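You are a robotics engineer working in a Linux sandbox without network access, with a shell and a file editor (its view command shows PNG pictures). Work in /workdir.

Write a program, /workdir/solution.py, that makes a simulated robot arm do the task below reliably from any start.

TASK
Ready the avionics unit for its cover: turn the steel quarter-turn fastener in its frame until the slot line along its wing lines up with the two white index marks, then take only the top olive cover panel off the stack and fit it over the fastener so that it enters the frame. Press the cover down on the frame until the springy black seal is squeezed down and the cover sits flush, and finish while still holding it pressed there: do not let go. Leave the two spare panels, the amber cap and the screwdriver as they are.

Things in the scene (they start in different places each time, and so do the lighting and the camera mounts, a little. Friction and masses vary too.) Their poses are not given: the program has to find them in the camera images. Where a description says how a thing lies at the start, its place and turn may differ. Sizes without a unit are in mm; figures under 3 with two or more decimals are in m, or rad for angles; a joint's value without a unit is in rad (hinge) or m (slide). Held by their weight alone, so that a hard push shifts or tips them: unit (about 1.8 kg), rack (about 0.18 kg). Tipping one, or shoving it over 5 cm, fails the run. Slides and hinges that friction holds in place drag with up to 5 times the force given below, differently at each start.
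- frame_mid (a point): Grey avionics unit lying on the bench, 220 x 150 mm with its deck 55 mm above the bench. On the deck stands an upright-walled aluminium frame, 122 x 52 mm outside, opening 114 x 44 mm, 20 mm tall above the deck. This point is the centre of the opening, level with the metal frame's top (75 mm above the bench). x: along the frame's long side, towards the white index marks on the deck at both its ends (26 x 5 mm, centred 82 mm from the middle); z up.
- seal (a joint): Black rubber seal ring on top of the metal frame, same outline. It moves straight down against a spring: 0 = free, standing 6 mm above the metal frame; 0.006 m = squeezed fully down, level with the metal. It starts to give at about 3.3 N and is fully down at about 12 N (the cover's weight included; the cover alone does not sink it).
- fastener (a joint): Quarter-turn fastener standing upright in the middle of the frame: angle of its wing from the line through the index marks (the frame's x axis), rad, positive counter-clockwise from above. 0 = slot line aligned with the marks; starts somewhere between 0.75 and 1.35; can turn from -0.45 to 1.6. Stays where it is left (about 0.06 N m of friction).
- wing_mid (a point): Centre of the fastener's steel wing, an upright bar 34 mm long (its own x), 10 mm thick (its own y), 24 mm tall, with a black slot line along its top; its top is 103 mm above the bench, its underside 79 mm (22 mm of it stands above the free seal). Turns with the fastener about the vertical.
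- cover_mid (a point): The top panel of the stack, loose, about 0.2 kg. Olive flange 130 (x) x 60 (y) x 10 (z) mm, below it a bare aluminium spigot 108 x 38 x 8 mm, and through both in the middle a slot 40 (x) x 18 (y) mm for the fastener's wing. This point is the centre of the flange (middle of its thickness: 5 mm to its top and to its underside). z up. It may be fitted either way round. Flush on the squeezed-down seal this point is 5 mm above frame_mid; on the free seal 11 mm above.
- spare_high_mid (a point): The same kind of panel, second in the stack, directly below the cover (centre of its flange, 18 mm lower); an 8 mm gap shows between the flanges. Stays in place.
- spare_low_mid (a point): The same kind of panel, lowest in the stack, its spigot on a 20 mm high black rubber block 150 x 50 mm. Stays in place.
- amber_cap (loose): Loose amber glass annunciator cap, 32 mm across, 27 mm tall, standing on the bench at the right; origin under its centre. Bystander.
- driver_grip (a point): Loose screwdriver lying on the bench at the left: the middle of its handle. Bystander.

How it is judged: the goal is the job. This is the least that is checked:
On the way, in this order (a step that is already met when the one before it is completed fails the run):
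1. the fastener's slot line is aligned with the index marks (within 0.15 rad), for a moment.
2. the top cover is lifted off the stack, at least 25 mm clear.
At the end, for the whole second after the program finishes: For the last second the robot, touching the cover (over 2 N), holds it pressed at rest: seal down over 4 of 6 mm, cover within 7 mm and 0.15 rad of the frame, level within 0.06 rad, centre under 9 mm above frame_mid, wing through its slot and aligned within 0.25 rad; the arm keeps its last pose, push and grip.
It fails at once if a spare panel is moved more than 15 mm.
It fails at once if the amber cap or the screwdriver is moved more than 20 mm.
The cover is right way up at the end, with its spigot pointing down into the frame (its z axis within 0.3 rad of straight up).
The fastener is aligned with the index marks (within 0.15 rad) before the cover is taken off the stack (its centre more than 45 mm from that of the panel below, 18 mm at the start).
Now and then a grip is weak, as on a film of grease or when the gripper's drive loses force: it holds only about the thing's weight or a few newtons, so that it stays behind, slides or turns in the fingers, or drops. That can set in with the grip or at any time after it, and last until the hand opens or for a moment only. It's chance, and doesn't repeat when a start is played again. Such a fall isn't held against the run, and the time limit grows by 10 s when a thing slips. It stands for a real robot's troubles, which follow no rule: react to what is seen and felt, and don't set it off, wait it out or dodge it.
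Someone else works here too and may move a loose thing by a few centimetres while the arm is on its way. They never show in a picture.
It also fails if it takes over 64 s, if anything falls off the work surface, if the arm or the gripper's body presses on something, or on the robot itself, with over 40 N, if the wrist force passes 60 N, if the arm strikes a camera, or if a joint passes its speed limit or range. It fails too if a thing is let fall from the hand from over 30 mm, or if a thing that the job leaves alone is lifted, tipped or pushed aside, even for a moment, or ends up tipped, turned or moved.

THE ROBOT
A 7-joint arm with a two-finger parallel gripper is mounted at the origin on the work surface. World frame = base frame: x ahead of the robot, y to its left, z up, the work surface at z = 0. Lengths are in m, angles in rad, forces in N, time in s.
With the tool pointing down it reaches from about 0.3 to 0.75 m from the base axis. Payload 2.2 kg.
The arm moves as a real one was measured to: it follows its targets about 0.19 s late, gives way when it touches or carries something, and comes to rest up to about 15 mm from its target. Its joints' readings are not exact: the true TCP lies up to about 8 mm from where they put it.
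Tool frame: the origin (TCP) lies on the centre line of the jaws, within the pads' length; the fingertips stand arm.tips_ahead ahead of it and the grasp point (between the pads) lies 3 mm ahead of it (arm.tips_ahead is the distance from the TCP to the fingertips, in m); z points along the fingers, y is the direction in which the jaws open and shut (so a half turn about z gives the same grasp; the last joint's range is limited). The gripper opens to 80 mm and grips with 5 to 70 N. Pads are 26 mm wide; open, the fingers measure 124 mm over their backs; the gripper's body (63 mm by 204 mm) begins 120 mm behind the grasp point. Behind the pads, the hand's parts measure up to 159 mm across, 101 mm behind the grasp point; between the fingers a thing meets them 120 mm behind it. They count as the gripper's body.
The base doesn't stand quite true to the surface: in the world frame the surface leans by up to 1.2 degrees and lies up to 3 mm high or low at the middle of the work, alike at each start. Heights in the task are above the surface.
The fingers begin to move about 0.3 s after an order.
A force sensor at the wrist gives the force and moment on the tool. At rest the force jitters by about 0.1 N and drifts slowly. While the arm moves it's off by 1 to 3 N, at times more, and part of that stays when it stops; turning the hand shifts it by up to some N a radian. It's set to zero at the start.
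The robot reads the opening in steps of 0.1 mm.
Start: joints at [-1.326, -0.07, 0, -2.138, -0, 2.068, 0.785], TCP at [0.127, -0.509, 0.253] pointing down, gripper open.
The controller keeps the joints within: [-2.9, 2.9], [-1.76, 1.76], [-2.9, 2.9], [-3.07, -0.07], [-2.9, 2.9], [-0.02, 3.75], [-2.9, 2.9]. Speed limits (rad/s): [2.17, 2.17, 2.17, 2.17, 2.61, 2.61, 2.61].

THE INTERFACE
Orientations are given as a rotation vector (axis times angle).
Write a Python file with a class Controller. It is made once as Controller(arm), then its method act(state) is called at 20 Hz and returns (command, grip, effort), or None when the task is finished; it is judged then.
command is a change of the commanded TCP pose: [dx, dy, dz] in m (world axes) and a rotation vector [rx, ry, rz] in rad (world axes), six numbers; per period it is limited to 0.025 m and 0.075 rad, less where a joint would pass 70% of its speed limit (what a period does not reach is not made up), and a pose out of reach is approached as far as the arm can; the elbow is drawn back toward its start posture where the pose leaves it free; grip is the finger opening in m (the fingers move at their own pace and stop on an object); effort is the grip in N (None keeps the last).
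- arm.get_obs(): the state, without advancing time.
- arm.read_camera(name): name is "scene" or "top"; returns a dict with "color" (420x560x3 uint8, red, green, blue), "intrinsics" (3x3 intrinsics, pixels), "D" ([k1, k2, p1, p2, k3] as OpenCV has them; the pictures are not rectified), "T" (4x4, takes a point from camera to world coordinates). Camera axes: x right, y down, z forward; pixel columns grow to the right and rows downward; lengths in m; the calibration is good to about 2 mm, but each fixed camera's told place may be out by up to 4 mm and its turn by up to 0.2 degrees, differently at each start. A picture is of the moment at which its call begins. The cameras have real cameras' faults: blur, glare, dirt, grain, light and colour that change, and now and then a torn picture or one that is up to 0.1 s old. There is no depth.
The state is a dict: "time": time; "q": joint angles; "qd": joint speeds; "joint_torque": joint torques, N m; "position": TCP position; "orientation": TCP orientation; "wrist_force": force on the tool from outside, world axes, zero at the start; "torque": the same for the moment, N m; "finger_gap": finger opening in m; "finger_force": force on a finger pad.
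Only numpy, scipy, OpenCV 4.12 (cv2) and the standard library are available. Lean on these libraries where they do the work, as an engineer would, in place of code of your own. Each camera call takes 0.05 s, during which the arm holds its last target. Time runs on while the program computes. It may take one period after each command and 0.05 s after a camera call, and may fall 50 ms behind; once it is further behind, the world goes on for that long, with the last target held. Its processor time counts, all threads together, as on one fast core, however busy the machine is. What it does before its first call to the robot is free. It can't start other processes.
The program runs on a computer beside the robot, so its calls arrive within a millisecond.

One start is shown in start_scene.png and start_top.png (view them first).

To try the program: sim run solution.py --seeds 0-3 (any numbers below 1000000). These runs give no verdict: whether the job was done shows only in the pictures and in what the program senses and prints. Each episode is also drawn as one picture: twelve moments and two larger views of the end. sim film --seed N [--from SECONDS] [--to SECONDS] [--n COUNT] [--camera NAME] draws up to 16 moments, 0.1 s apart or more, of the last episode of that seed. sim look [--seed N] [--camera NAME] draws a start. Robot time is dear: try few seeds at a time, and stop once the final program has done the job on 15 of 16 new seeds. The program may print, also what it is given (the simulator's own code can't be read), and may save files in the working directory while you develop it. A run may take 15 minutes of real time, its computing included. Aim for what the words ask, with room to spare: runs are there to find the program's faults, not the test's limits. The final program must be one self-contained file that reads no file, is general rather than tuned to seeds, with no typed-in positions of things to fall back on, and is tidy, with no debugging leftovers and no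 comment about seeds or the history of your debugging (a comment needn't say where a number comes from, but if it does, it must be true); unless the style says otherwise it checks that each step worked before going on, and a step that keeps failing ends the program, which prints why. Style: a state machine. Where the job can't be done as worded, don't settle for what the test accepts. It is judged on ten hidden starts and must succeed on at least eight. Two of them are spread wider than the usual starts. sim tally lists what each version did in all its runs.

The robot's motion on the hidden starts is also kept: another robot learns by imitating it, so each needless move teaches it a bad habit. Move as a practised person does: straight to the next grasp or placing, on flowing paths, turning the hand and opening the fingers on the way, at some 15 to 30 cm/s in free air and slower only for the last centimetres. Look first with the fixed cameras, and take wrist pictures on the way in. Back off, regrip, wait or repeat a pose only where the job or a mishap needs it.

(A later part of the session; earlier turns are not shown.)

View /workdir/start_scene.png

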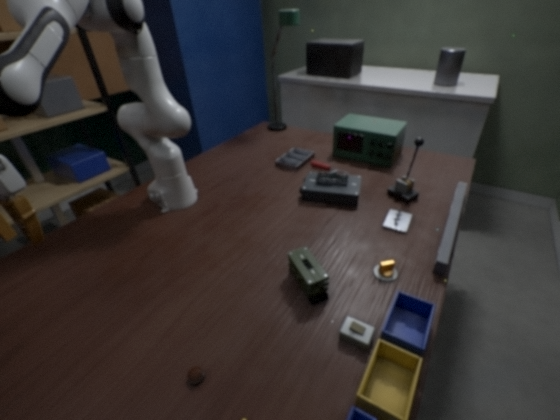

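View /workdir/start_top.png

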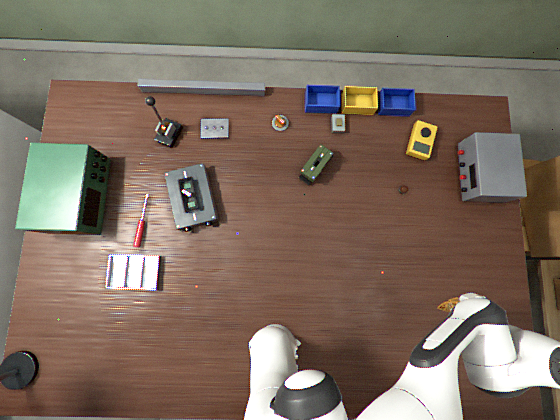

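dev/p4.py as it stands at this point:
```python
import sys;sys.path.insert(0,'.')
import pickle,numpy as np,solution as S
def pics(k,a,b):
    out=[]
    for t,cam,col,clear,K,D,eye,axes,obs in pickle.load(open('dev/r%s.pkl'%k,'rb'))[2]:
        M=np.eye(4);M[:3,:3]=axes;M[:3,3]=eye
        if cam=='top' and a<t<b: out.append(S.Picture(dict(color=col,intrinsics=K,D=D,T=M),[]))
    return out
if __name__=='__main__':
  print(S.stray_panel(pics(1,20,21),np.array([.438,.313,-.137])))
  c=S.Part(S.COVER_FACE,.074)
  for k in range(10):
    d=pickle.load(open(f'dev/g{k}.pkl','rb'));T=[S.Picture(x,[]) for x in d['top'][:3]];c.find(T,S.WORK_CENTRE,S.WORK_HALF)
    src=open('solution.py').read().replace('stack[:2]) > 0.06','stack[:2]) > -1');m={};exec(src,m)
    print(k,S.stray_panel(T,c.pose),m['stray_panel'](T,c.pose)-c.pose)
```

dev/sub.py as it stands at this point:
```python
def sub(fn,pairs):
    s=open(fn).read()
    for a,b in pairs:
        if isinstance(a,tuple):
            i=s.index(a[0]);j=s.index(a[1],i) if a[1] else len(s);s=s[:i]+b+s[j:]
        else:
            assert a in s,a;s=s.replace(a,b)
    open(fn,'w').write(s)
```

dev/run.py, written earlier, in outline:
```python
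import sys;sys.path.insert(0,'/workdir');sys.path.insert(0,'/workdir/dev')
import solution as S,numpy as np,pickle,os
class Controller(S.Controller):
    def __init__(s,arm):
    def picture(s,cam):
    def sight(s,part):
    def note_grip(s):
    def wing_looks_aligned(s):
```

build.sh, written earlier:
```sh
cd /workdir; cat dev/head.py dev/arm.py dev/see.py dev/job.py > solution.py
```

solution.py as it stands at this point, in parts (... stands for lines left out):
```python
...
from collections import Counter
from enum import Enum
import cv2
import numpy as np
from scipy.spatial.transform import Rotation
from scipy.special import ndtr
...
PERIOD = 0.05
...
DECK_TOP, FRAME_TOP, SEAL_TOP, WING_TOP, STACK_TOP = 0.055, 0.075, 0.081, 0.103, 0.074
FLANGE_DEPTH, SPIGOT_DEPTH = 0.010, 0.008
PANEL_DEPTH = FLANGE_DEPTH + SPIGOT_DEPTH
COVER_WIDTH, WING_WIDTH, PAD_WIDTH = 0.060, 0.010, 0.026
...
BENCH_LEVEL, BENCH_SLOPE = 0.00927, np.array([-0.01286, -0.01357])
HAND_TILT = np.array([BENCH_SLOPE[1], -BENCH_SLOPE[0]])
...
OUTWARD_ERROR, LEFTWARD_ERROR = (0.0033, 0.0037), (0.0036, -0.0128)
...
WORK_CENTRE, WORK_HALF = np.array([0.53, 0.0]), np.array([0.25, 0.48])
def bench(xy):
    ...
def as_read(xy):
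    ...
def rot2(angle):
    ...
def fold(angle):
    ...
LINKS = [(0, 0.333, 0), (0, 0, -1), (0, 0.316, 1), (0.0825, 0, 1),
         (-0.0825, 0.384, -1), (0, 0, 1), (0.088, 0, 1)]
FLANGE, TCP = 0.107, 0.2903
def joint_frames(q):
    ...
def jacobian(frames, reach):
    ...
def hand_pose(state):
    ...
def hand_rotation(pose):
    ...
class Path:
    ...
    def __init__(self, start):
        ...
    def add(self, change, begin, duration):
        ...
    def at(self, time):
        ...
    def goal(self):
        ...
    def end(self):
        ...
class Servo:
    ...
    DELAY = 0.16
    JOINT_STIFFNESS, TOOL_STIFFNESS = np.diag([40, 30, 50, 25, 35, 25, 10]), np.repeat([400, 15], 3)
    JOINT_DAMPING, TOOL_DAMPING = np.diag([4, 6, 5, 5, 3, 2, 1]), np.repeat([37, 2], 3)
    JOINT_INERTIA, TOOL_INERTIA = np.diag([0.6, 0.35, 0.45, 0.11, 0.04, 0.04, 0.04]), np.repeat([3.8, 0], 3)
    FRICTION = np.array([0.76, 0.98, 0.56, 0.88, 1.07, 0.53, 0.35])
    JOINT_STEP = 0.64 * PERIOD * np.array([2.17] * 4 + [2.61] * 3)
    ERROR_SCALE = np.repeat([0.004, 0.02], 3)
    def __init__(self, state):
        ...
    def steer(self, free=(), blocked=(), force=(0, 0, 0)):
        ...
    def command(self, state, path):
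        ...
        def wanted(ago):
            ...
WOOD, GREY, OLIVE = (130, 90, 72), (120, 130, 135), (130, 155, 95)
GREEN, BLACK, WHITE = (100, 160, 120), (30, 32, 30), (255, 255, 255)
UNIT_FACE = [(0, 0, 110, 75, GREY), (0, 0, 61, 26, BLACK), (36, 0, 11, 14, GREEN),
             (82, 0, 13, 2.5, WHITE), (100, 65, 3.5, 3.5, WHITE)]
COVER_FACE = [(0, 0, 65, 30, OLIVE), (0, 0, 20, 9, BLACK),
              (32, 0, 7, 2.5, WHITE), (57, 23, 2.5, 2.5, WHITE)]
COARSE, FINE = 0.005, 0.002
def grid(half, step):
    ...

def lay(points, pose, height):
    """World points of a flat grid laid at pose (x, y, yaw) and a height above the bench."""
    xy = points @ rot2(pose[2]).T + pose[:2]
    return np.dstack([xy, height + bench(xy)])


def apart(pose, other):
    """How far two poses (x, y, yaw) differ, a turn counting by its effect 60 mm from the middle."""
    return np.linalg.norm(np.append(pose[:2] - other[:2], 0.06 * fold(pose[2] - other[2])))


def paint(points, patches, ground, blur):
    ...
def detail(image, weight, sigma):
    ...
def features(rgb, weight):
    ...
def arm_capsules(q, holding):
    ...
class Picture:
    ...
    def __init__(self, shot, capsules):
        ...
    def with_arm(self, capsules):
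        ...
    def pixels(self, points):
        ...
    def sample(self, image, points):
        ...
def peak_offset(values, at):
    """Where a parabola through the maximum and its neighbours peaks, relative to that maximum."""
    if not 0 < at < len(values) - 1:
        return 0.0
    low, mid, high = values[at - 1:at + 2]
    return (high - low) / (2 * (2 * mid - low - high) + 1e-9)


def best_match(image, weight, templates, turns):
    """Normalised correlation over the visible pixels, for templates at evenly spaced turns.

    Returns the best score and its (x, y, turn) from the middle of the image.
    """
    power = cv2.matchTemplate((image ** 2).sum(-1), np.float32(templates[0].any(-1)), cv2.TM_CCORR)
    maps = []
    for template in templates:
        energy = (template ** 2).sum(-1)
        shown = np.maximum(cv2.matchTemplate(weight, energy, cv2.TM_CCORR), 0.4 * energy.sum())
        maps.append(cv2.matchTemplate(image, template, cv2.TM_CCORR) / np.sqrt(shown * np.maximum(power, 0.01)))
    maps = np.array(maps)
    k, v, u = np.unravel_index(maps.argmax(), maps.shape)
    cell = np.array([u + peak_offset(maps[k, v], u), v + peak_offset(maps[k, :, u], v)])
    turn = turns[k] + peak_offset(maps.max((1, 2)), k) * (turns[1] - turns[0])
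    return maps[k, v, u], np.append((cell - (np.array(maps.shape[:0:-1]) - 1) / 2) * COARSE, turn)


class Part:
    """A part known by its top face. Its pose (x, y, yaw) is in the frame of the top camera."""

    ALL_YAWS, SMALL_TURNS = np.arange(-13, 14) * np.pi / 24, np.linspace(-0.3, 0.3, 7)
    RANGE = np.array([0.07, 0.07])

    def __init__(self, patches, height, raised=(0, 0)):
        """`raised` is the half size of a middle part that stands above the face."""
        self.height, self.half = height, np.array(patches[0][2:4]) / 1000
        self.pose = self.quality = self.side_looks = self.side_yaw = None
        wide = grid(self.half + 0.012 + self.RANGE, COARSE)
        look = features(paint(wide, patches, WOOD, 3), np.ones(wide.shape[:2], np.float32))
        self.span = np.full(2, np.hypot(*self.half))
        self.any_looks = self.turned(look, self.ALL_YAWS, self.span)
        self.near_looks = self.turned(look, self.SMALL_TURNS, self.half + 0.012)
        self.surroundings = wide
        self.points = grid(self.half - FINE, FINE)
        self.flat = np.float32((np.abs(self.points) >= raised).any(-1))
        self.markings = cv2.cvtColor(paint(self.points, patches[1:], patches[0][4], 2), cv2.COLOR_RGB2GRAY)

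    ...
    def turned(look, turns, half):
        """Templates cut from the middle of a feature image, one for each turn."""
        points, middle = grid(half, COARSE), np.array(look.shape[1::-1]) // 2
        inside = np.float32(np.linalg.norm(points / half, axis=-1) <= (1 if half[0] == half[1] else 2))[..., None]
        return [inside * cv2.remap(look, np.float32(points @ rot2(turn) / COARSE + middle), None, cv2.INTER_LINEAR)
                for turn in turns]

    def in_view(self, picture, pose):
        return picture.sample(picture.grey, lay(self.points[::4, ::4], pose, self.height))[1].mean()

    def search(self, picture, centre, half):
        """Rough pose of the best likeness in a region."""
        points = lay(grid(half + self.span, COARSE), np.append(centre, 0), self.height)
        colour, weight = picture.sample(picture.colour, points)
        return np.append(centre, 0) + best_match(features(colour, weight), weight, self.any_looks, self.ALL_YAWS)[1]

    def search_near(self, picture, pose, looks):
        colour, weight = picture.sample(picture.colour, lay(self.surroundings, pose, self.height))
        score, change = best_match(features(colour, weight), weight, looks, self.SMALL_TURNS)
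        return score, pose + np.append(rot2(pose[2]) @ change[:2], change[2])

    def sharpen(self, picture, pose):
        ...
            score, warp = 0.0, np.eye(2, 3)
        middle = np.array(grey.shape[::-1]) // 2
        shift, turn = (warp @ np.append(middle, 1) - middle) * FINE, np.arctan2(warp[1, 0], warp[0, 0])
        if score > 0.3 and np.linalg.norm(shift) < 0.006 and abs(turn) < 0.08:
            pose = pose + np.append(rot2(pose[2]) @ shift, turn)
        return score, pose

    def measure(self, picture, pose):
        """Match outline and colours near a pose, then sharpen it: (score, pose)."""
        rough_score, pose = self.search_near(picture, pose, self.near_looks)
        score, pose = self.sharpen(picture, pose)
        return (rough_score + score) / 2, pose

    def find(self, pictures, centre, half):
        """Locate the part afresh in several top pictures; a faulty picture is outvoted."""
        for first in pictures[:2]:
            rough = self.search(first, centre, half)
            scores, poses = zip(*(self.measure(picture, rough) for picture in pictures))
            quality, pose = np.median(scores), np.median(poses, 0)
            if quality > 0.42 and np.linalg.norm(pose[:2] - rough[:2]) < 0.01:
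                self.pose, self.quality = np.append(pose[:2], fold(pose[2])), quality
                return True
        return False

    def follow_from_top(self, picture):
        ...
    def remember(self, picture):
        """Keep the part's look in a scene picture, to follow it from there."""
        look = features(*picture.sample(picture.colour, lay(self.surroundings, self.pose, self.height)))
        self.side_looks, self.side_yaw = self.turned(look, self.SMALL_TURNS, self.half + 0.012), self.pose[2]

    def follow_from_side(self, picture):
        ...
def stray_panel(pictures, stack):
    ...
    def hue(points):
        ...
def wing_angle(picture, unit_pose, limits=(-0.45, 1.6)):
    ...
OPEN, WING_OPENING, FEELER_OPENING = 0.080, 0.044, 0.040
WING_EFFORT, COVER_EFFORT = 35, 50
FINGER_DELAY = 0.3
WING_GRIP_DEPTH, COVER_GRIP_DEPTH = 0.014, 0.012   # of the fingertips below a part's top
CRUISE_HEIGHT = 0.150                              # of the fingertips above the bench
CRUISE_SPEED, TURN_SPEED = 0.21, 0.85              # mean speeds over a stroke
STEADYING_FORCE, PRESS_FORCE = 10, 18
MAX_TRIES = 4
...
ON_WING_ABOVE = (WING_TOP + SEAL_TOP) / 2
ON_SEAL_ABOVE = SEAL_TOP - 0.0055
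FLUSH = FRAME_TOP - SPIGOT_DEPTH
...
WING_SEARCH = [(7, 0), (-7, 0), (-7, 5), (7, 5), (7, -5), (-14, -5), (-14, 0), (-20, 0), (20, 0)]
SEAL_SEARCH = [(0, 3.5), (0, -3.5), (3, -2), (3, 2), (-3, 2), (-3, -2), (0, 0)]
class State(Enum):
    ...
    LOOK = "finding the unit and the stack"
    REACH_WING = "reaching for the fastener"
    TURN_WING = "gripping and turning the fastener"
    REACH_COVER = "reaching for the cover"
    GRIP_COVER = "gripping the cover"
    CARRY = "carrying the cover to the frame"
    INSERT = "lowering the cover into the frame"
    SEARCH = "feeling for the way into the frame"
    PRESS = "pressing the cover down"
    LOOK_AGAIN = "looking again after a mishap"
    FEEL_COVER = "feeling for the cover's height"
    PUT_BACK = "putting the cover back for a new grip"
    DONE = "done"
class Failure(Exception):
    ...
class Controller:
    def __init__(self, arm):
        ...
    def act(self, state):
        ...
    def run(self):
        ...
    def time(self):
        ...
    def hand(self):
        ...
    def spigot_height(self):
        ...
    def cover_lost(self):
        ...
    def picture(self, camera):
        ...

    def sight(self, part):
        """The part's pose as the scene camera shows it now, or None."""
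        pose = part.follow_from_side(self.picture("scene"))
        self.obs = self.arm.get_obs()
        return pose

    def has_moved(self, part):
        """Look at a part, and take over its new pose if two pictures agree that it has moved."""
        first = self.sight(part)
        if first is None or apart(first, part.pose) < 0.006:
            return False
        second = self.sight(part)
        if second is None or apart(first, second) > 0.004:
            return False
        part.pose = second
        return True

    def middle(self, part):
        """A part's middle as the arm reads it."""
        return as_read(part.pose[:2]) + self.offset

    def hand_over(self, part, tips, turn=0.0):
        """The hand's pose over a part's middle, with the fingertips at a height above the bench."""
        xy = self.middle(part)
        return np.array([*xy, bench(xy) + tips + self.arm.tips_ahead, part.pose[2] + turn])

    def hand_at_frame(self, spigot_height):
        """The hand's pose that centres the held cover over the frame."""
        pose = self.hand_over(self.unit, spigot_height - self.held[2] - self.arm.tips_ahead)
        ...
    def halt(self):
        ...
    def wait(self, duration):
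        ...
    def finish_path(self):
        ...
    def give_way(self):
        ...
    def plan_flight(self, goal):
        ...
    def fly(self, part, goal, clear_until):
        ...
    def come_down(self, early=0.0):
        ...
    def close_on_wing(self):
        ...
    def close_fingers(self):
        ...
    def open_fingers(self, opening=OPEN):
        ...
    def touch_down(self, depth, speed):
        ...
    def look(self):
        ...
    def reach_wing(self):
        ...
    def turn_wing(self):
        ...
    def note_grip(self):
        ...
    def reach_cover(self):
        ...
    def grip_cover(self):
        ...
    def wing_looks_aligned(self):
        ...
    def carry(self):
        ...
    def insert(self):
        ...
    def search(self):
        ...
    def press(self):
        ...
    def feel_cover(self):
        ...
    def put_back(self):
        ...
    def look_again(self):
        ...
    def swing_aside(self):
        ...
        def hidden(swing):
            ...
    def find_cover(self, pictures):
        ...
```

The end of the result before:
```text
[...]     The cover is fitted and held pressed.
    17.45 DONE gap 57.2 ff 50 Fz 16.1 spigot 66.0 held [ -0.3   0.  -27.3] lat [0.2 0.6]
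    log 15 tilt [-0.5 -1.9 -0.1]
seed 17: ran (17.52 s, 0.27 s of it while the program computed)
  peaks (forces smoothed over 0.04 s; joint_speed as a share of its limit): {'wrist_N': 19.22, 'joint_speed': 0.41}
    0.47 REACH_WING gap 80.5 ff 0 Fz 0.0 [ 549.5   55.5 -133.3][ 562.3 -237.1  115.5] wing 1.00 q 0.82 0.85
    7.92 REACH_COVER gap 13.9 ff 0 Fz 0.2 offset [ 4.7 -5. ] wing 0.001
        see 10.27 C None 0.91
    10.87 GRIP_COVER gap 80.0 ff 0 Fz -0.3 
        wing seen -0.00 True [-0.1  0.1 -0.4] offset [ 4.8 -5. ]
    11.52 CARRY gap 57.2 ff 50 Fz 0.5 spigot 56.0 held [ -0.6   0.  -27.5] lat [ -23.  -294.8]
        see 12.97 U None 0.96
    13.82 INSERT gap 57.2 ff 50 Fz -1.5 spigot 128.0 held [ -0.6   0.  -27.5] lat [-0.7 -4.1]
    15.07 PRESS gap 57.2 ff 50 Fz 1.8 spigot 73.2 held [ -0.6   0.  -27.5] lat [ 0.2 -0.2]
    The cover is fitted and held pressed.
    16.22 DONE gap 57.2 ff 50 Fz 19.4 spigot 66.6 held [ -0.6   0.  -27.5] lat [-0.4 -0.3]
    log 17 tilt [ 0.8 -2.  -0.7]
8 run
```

```bash
cd /workdir; cat > dev/p5.py <<'E'
import sys;sys.path.insert(0,'.');sys.path.insert(0,'dev')
from p4 import *
import cv2
np.set_printoptions(precision=3,suppress=True)
P=pics(18,0,2.5);u=S.Part(S.UNIT_FACE,.055,(.067,.036))
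for p in P:
    r=u.search(p,S.WORK_CENTRE,S.WORK_HALF);print(r,u.search_near(p,r,u.near_looks),u.sharpen(p,r)[0],u.search_near(p,np.array([.598,-.116,.36]),u.near_looks)[0])
cv2.imwrite('dev/z.png',cv2.resize(np.hstack([P[0].colour[40:330,100:460,::-1],P[-1].colour[40:330,100:460,::-1]]),None,fx=2.2,fy=2.2,interpolation=cv2.INTER_CUBIC).clip(0,255).astype(np.uint8))
E
python3 dev/p5.py
```

View /workdir/dev/z.png

```text
[ 0.598 -0.116  0.371] (np.float32(0.6166044), array([ 0.598, -0.116,  0.366])) 0.0 0.61625636
[ 0.598 -0.116  0.369] (np.float32(0.6105216), array([ 0.598, -0.116,  0.363])) 0.0 0.61081433
[ 0.598 -0.116  0.368] (np.float32(0.62108076), array([ 0.598, -0.116,  0.363])) 0.0 0.6218116
[ 0.598 -0.116  0.368] (np.float32(0.6167401), array([ 0.598, -0.116,  0.363])) 0.0 0.61701894
[ 0.598 -0.116  0.37 ] (np.float32(0.62402105), array([ 0.598, -0.116,  0.365])) 0.0 0.6245925
[ 0.598 -0.116  0.37 ] (np.float32(0.61056644), array([ 0.598, -0.116,  0.364])) 0.6417761947013537 0.6122851
[ 0.598 -0.116  0.367] (np.float32(0.61966497), array([ 0.598, -0.116,  0.362])) 0.6372362418606099 0.61958766
[ 0.598 -0.116  0.369] (np.float32(0.6153416), array([ 0.598, -0.116,  0.364])) 0.0 0.6149834
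[ 0.598 -0.116  0.368] (np.float32(0.6141879), array([ 0.598, -0.116,  0.363])) 0.0 0.61471754
[ 0.598 -0.116  0.367] (np.float32(0.63046974), array([ 0.598, -0.116,  0.362])) 0.0 0.6307093
[ 0.598 -0.116  0.368] (np.float32(0.61275613), array([ 0.598, -0.116,  0.363])) 0.0 0.6129547
[ 0.598 -0.116  0.367] (np.float32(0.620808), array([ 0.598, -0.116,  0.362])) 0.0 0.6208343
```

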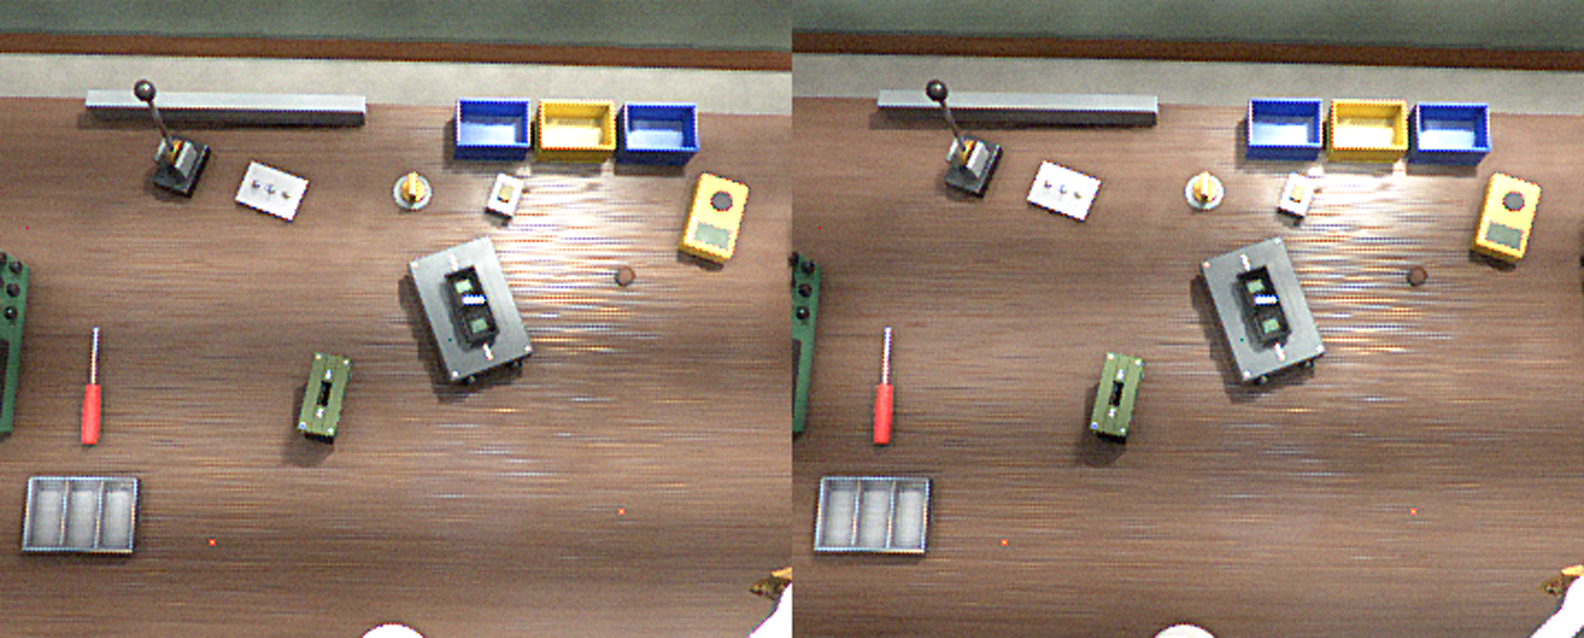

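```bash
cd /workdir; cp solution.py dev/old.py; python3 - <<'E'
import sys;sys.path.insert(0,'dev')
from sub import sub
sub('dev/see.py',[('templates, turns):','templates, turns, step):'),('- 1) / 2) * COARSE, turn)','- 1) / 2) * step, turn)'),
(('class Part','    def in_view'),'''def turned(look, turns, half, step):
    """Templates cut from the middle of a feature image, one for each turn."""
    points, middle = grid(half, step), np.array(look.shape[1::-1]) // 2
    return [np.atleast_3d(cv2.remap(look, np.float32(points @ rot2(turn) / step + middle), None, cv2.INTER_LINEAR))
            for turn in turns]


class Part:
    """A part known by its top face. Its pose (x, y, yaw) is in the frame of the top camera."""

    ALL_YAWS = np.arange(-13, 14) * np.pi / 24
    SMALL_TURNS, FINE_TURNS = np.linspace(-0.3, 0.3, 7), np.linspace(-0.06, 0.06, 7)
    RANGE = np.array([0.07, 0.07])

    def __init__(self, patches, height, raised=(0, 0)):
        """`raised` is the half size of a middle piece that stands above the face."""
        self.height, self.half = height, np.array(patches[0][2:4]) / 1000
        self.pose = self.quality = self.side_looks = self.side_yaw = None

        self.margin, self.span = self.half + 0.012, np.full(2, np.hypot(*self.half))
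        self.surroundings = grid(self.margin + self.RANGE, COARSE)
        look = features(paint(self.surroundings, patches, WOOD, 3), np.ones(self.surroundings.shape[:2], np.float32))
        disc = np.linalg.norm(grid(self.span, COARSE), axis=-1, keepdims=True) <= self.span[0]
        self.any_looks = [template * disc for template in turned(look, self.ALL_YAWS, self.span, COARSE)]
        self.near_looks = turned(look, self.SMALL_TURNS, self.margin, COARSE)

        self.points = grid(self.half + 2 * FINE, FINE)
        self.flat = np.float32((np.abs(self.points) >= raised).any(-1) & (np.abs(self.points) < self.half - 0.001).all(-1))
        markings = cv2.cvtColor(paint(self.points, patches[1:], patches[0][4], 2), cv2.COLOR_RGB2GRAY)
        self.fine_looks = turned(detail(markings, self.flat, 5), self.FINE_TURNS, self.half - FINE, FINE)

'''),
('''        return np.append(centre, 0) + best_match(features(colour, weight), weight, self.any_looks, self.ALL_YAWS)[1]''','''        _, change = best_match(features(colour, weight), weight, self.any_looks, self.ALL_YAWS, COARSE)
        return np.append(centre, 0) + change'''),
(('        score, change = best_match(features','    def measure'),'''        score, change = best_match(features(colour, weight), weight, looks, self.SMALL_TURNS, COARSE)
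        return score, moved(pose, change)

    def sharpen(self, picture, pose):
        """Align the face's markings with the picture: (score, pose); the pose stands if they are unclear."""
        grey, weight = picture.sample(picture.grey, lay(self.points, pose, self.height))
        weight *= self.flat
        image = detail(cv2.GaussianBlur(grey, (0, 0), 0.6), weight, 5)[..., None]
        score, change = best_match(image, weight, self.fine_looks, self.FINE_TURNS, FINE)
        return score, moved(pose, change) if score > 0.3 else pose

'''),
('self.turned(look, self.SMALL_TURNS, self.half + 0.012)','turned(look, self.SMALL_TURNS, self.margin, COARSE)'),
('quality > 0.42','quality > 0.35'),
('def apart(','''def moved(pose, change):
    """A pose (x, y, yaw) after a change given in its own axes."""
    return pose + np.append(rot2(pose[2]) @ change[:2], change[2])


def apart('''),
])
sub('dev/job.py',[(('    def has_moved','    def middle'),'''    def has_moved(self, part):
        """Look at a part, and take over its new pose if two pictures agree that it has moved."""
        poses = []
        for _ in range(2):
            pose = self.sight(part)
            if pose is None:
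                return False
            if abs(pose[2] - part.pose[2]) < 0.12:   # less than can be told apart from the side
                pose[2] = part.pose[2]
            if apart(pose, part.pose) < 0.005:
                return False
            poses.append(pose)
        if apart(*poses) > 0.004:
            return False
        part.pose = np.mean(poses, 0)
        return True

''')])
E
sh dev/build.sh; cat > dev/p6.py <<'E'
import sys;sys.path.insert(0,'.');sys.path.insert(0,'dev')
from p4 import *
import old as O,time
np.set_printoptions(precision=2,suppress=True)
mk=lambda M:(M.Part(M.UNIT_FACE,.055,(.067,.036)),M.Part(M.COVER_FACE,.074))
N,OO=mk(S),mk(O)
for k in range(19):
    P=pics(k,0,.2)
    for a,b in zip(N,OO):
        t=time.time();ok=a.find(P,S.WORK_CENTRE,S.WORK_HALF);t=time.time()-t;ok2=b.find(P,S.WORK_CENTRE,S.WORK_HALF)
        print(k,ok,'%.2f'%a.quality,'%.2f'%t,(a.pose-b.pose)*1000 if ok2 else None,end=' | ')
    print()
E
OMP_NUM_THREADS=1 python3 dev/p6.py
```

```text
0 True 0.76 0.25 [-0.07  0.07  0.25] | 0 True 0.87 0.19 [ 0.02 -0.18  0.54] | 
1 True 0.72 0.27 [ 0.07 -0.05  0.2 ] | 1 True 0.85 0.16 [-0.05  0.3   4.04] | 
2 True 0.71 0.20 [ 0.13 -0.13  0.51] | 2 True 0.87 0.16 [-0.14  0.07  1.69] | 
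3 True 0.72 0.21 [ 0.07 -0.05  0.2 ] | 3 True 0.85 0.20 [-0.05  0.3   4.04] | 
4 True 0.77 0.30 [0.16 0.04 0.67] | 4 True 0.86 0.23 [ 0.    0.16 -0.88] | 
5 True 0.75 0.30 [ 0.08 -0.09  0.86] | 5 True 0.89 0.21 [ 0.04  0.19 -1.07] | 
6 True 0.74 0.24 [ 0.05  0.1  -0.58] | 6 True 0.79 0.16 [-0.01  0.04 -2.31] | 
7 True 0.81 0.26 [ 0.13 -0.02  0.78] | 7 True 0.84 0.18 [ 0.05 -0.1   5.81] | 
8 True 0.82 0.26 [ 0.03  0.01 -0.38] | 8 True 0.84 0.21 [-0.05  0.06 -0.32] | 
9 True 0.84 0.29 [0.01 0.06 0.4 ] | 9 True 0.88 0.21 [-0.12 -0.11  0.72] | 
10 True 0.51 0.28 [ 0.02 -0.08  2.65] | 10 True 0.77 0.17 [  0.1    0.04 -19.9 ] | 
11 True 0.76 0.27 [-0.11  0.08 -0.25] | 11 True 0.81 0.18 [ 0.07 -0.04 -1.48] | 
12 True 0.75 0.28 [ 0.12  0.03 -0.2 ] | 12 True 0.80 0.21 [ 0.14  0.03 -1.75] | 
13 True 0.80 0.28 [ 0.1   0.04 -0.24] | 13 True 0.87 0.21 [ 0.1  -0.03  4.88] | 
14 True 0.74 0.28 [ 0.07  0.   -0.44] | 14 True 0.84 0.20 [-0.21  0.16 -1.26] | 
15 True 0.70 0.25 [0.21 0.06 0.01] | 15 True 0.85 0.21 [-0.03  0.04 -1.74] | 
16 True 0.78 0.28 [ 0.    0.07 -0.45] | 16 True 0.79 0.18 [ 0.01 -0.04 -0.67] | 
17 True 0.81 0.24 [ 0.07 -0.06  0.6 ] | 17 True 0.83 0.19 [-0.01 -0.13  2.1 ] | 
18 True 0.61 0.20 None | 18 True 0.87 0.15 [ 0.06  0.21 -1.63] |
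```

```bash
cd /workdir; cat > dev/fault.py <<'E'
import sys;sys.path.insert(0,'/workdir/dev')
import run,numpy as np
S=run.S
class Base(run.Controller):
    t0=None;over=False
    def act(s,st):
        r=super().act(st)
        if r is None: return r
        c,g,e=r;n=s.state.name;F=s.F
        if s.t0 is None:
            d=np.linalg.norm(s.hand[:2]-s.unit.pose[:2]) if s.unit.pose is not None else 1
            if (F=='drop' and n=='CARRY' and d<.27) or (F=='dropunit' and n=='CARRY' and d<.07) or (F=='stay' and n=='CARRY') or (F=='press' and n=='INSERT') or (F=='wing' and n=='TURN_WING') or (F in('side','far') and n=='CARRY'):
                s.t0=s.time;print('FAULT',F,s.time)
                if F=='side': s.path.add([*(S.rot2(s.unit.pose[2])@(0,.0055)),0,0],s.time+1,.5)
                if F=='far': s.path.add([*(S.rot2(s.unit.pose[2])@(.004,.013)),0,0],s.time+1,.5)
        elif not s.over:
            if F in('drop','dropunit','stay'):
                if s.time<s.t0+.5: g=.062
                else: s.over=True
            if F in('press','wing'):
                e=5
                if g>.04 and s.time>s.t0+1: s.over=True
        return c,g,e
E
for f in drop dropunit stay press wing side far; do printf "import sys;sys.path.insert(0,'/workdir/dev')\nimport fault\nclass Controller(fault.Base): F='$f'\n" > dev/f_$f.py; done
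for p in drop:17 stay:7 press:5 wing:1 side:12; do sim run dev/f_${p%:*}.py --seeds ${p#*:} | grep -v -e printed -e ' run$'; done
```

```text
seed 17: ran (44.13 s, 0.28 s of it while the program computed)
  peaks (forces smoothed over 0.04 s; joint_speed as a share of its limit): {'wrist_N': 20.55, 'joint_speed': 0.41}
    0.48 REACH_WING gap 80.5 ff 0 Fz 0.0 [ 549.6   55.4 -132.7][ 562.3 -237.2  117.6] wing 1.00 q 0.81 0.83
    4.83 TURN_WING gap 44.0 ff 0 Fz -0.2 
        grip 5.88 [0. 0. 0.] miss -6.7 gap 7.7 score 0.96
        grip 7.53 [0. 0. 0.] miss -4.2 gap 7.7 score 0.92
    7.93 REACH_COVER gap 13.9 ff 0 Fz 0.6 offset [ 4.6 -4.9] wing 0.001
    10.88 GRIP_COVER gap 80.0 ff 0 Fz 0.0 
        wing seen -0.03 True [-0.2  0.1 -0.2] offset [ 4.8 -5. ]
    11.53 CARRY gap 57.2 ff 50 Fz 0.5 spigot 56.0 held [ -0.6   0.  -27.5] lat [ -23.6 -294.8]
    FAULT drop 12.4833
        gap 12.88 59.5 ff 3
        see 12.98 U None 0.96
        gap 12.98 61.1 ff 0
        gap 13.33 59.9 ff 0
        gap 13.38 55.8 ff 0
        gap 13.43 51.1 ff 0
        see 13.83 C [11.1 -7.3 41.4] 0.88
    13.83 LOOK_AGAIN gap 16.3 ff 0 Fz -0.4 
    16.03 FEEL_COVER gap 80.0 ff 0 Fz 0.4 
    21.48 LOOK_AGAIN gap 79.9 ff 12 Fz 23.3 
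    24.68 FEEL_COVER gap 80.0 ff 0 Fz -0.2 
    29.78 LOOK_AGAIN gap 79.9 ff 3 Fz 6.0 
    32.58 FEEL_COVER gap 80.0 ff 0 Fz 0.3 
    38.03 GRIP_COVER gap 79.9 ff 3 Fz 4.8 
    38.68 CARRY gap 57.2 ff 50 Fz 2.8 spigot 0.6 held [  1.2   0.  -26.2] lat [  24.  -123.3]
        see 39.63 U [0.2 6.6 6.2] 0.94
        see 39.68 U [0.2 6.2 7.8] 0.95
    40.53 INSERT gap 57.2 ff 50 Fz -0.9 spigot 125.1 held [  1.2   0.  -26.2] lat [-0.4 -2.8]
    41.78 PRESS gap 57.2 ff 50 Fz 2.5 spigot 73.2 held [  1.2   0.  -26.2] lat [0.1 0.2]
    The cover is fitted and held pressed.
    42.83 DONE gap 57.2 ff 50 Fz 18.7 spigot 67.3 held [  1.2   0.  -26.2] lat [-0.4  0.1]
    log 19 tilt [ 0.8 -2.3 -0.9]
seed 17 drawn, picture: /workdir/pics/film_45_17.png
seed 7: ran (34.49 s, 0.84 s of it while the program computed)
  peaks (forces smoothed over 0.04 s; joint_speed as a share of its limit): {'wrist_N': 13.93, 'joint_speed': 0.4}
    0.54 REACH_WING gap 80.5 ff 0 Fz 0.0 [ 450.8 -245.3 -272.8][554.1 125.1  19.6] wing 0.85 q 0.82 0.84
    3.49 TURN_WING gap 44.0 ff 0 Fz 0.0 
        grip 4.54 [0. 0. 0.] miss 0.5 gap 7.8 score 0.95
        grip 6.04 [0. 0. 0.] miss 1.2 gap 7.8 score 0.96
    6.44 REACH_COVER gap 13.9 ff 0 Fz 0.3 offset [0.7 1. ] wing 0.002
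    9.79 GRIP_COVER gap 80.0 ff 0 Fz -0.6 
        wing seen -0.00 True [ 0.  -0.2  0.9] offset [0.7 1.2]
    10.44 CARRY gap 57.2 ff 50 Fz -0.3 spigot 56.0 held [ -0.6   0.  -27.1] lat [113.1 370.8]
    FAULT stay 10.4417
        gap 10.84 59.5 ff 3
        gap 10.89 61.2 ff 0
        gap 11.29 59.9 ff 0
        gap 11.34 55.8 ff 0
        gap 11.39 51.1 ff 0
    11.84 LOOK_AGAIN gap 18.5 ff 0 Fz -0.5 
    14.03 REACH_COVER gap 80.0 ff 0 Fz -0.1 offset [0.7 1.2] wing -0.000
    16.33 GRIP_COVER gap 80.0 ff 0 Fz -0.8 
        wing seen -0.00 True [-0.1 -0.   0.1] offset [0.7 1.2]
    16.98 CARRY gap 57.2 ff 50 Fz 0.4 spigot 56.0 held [ -0.8   0.  -27.6] lat [118.6 369.6]
        gap 17.13 56.6 ff 22
        gap 17.18 57.7 ff 14
        gap 17.33 57.2 ff 13
        gap 17.38 54.0 ff 3
        see 17.78 C [ -1.7  20.6 -71.6] 0.94
    17.78 LOOK_AGAIN gap 0.6 ff 0 Fz 2.0 
    20.26 REACH_COVER gap 80.0 ff 0 Fz -0.0 offset [0.7 1.2] wing -0.000
    22.91 GRIP_COVER gap 80.0 ff 0 Fz 0.1 
        wing seen -0.00 True [ 0.  -0.   0.2] offset [0.7 1.3]
    23.61 LOOK_AGAIN gap 54.6 ff 50 Fz 0.1 
    26.73 REACH_COVER gap 80.0 ff 0 Fz -0.0 offset [0.7 1.3] wing -0.000
        see 28.68 C [-1.5 -1.2 12.6] 0.97
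    29.32 GRIP_COVER gap 80.0 ff 0 Fz 0.1 
        wing seen -0.00 True [-0.   0.  -0.1] offset [0.7 1.2]
    30.02 LOOK_AGAIN gap 54.6 ff 50 Fz 0.4 
    Stopped while reaching for the cover: this step keeps failing
    33.14 REACH_COVER gap 80.0 ff 0 Fz -0.0 offset [0.7 1.2] wing -0.000
    log 20 tilt [ 1.4  1.5 -0.3]
seed 7 drawn, picture: /workdir/pics/film_46_7.png
seed 5: ran (22.63 s, 0.33 s of it while the program computed)
  peaks (forces smoothed over 0.04 s; joint_speed as a share of its limit): {'wrist_N': 20.15, 'joint_speed': 0.42}
    0.53 REACH_WING gap 80.5 ff 0 Fz 0.0 [ 441.2  -98.8 -218.5][ 630.9  192.7 -180.8] wing 0.97 q 0.75 0.89
    3.98 TURN_WING gap 44.0 ff 0 Fz 0.2 
        grip 5.03 [0. 0. 0.] miss -1.2 gap 7.8 score 0.94
        grip 6.68 [0. 0. 0.] miss -0.9 gap 7.7 score 0.92
    7.08 REACH_COVER gap 13.9 ff 0 Fz -0.3 offset [ 0.7 -1. ] wing 0.002
    10.23 GRIP_COVER gap 80.0 ff 0 Fz -0.4 
        wing seen -0.03 True [-0.8  0.5  2.7] offset [ 1.4 -1.5]
    10.88 CARRY gap 57.2 ff 50 Fz 0.6 spigot 56.0 held [  0.2   0.  -27.1] lat [137.1 322. ]
    13.53 INSERT gap 57.2 ff 50 Fz -1.7 spigot 126.4 held [  0.2   0.  -27.1] lat [-2.9  4.8]
    FAULT press 13.5333
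        gap 13.63 59.2 ff 5
    14.78 PRESS gap 59.2 ff 5 Fz -1.6 spigot 73.3 held [  0.2   0.  -27.1] lat [0.  0.2]
    15.73 FEEL_COVER gap 59.2 ff 5 Fz 8.7 
    19.68 GRIP_COVER gap 80.0 ff 0 Fz -0.1 
    20.33 PRESS gap 57.2 ff 50 Fz -0.3 spigot 74.4 held [ -0.5   0.  -27.7] lat [ 0.  -0.2]
        gap 20.43 55.8 ff 50
        gap 20.48 54.6 ff 50
    The cover is fitted and held pressed.
    21.33 DONE gap 54.6 ff 50 Fz 16.2 spigot 65.5 held [ -0.5   0.  -27.7] lat [-0.6 -0.1]
    log 21 tilt [ 0.6 -2.1 -0.4]
seed 5 drawn, picture: /workdir/pics/film_47_5.png
seed 1: ran (22.89 s, 0.19 s of it while the program computed)
  peaks (forces smoothed over 0.04 s; joint_speed as a share of its limit): {'wrist_N': 18.9, 'joint_speed': 0.4}
    0.39 REACH_WING gap 80.5 ff 0 Fz 0.0 [ 581.7 -200.1  450.7][ 438.3  313.4 -133.3] wing 0.94 q 0.72 0.85
    4.34 TURN_WING gap 44.0 ff 0 Fz -0.2 
    FAULT wing 4.3417
        grip 5.39 [0. 0. 0.] miss -4.5 gap 9.4 score 0.96
        grip 6.99 [0. 0. 0.] miss -3.3 gap 22.0 score 0.96
        see 9.54 U [ -2.8  -1.6 -58.2] 0.92
        grip 9.54 [ -2.8  -1.6 -58.2] miss -5.2 gap 7.3 score 0.92
        grip 10.59 [0. 0. 0.] miss -5.6 gap 7.4 score 0.95
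    10.99 REACH_COVER gap 13.6 ff 0 Fz -0.1 offset [ 2.7 -4.9] wing 0.005
    15.04 GRIP_COVER gap 80.0 ff 0 Fz -0.4 
        wing seen 0.15 True [-1.3  0.8 -8.1] offset [ 4.  -5.8]
    15.69 CARRY gap 57.2 ff 50 Fz -0.4 spigot 56.0 held [  0.6   0.  -27.1] lat [-205.4  498. ]
    19.24 INSERT gap 57.2 ff 50 Fz -1.6 spigot 124.4 held [  0.6   0.  -27.1] lat [ 1.8 -0.7]
    20.44 PRESS gap 57.2 ff 50 Fz -2.1 spigot 74.3 held [  0.6   0.  -27.1] lat [0.7 0.1]
    The cover is fitted and held pressed.
    21.59 DONE gap 57.2 ff 50 Fz 16.8 spigot 66.2 held [  0.6   0.  -27.1] lat [0.5 0.6]
    log 22 tilt [-0.5 -1.7 -2.4]
seed 1 drawn, picture: /workdir/pics/film_48_1.png
seed 12: ran (24.52 s, 0.22 s of it while the program computed)
  peaks (forces smoothed over 0.04 s; joint_speed as a share of its limit): {'wrist_N': 16.95, 'joint_speed': 0.43}
    0.42 REACH_WING gap 80.5 ff 0 Fz 0.0 [ 494.  -144.6 -323.9][425.  342.2 214.1] wing 1.30 q 0.74 0.84
    3.87 TURN_WING gap 44.0 ff 0 Fz -0.6 
        grip 4.92 [0. 0. 0.] miss -0.5 gap 7.8 score 0.97
        grip 6.92 [0. 0. 0.] miss -1.7 gap 7.8 score 0.98
    7.32 REACH_COVER gap 13.9 ff 0 Fz 0.4 offset [-0.5 -1.6] wing 0.001
        see 10.57 C [ 0.1 -1.5 40.3] 0.97
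    11.17 GRIP_COVER gap 80.0 ff 0 Fz -0.7 
        wing seen -0.03 True [-0.1  0.   0.2] offset [-0.4 -1.6]
    11.82 CARRY gap 57.2 ff 50 Fz 0.1 spigot 56.0 held [ -0.6   0.  -27. ] lat [ 38.4 494.9]
    FAULT side 11.8167
        gap 14.17 55.7 ff 38
        gap 14.22 54.8 ff 50
    15.17 INSERT gap 54.5 ff 50 Fz -2.2 spigot 125.6 held [ -0.6   0.  -27. ] lat [1.8 7.6]
    15.72 SEARCH gap 54.5 ff 50 Fz 4.4 spigot 105.8 held [ -0.6   0.  -27. ] lat [1.5 5.7]
    20.97 INSERT gap 54.5 ff 50 Fz -2.4 spigot 101.7 held [ -0.6   0.  -27. ] lat [-2.1  0.6]
    22.22 PRESS gap 54.5 ff 50 Fz 4.0 spigot 74.3 held [ -0.6   0.  -27. ] lat [-1.9  0.5]
    The cover is fitted and held pressed.
    23.22 DONE gap 54.6 ff 50 Fz 17.2 spigot 69.1 held [ -0.6   0.  -27. ] lat [-2.3  0.5]
    log 23 tilt [-0.6 -2.2 -1.9]
seed 12 drawn, picture: /workdir/pics/film_49_12.png
```

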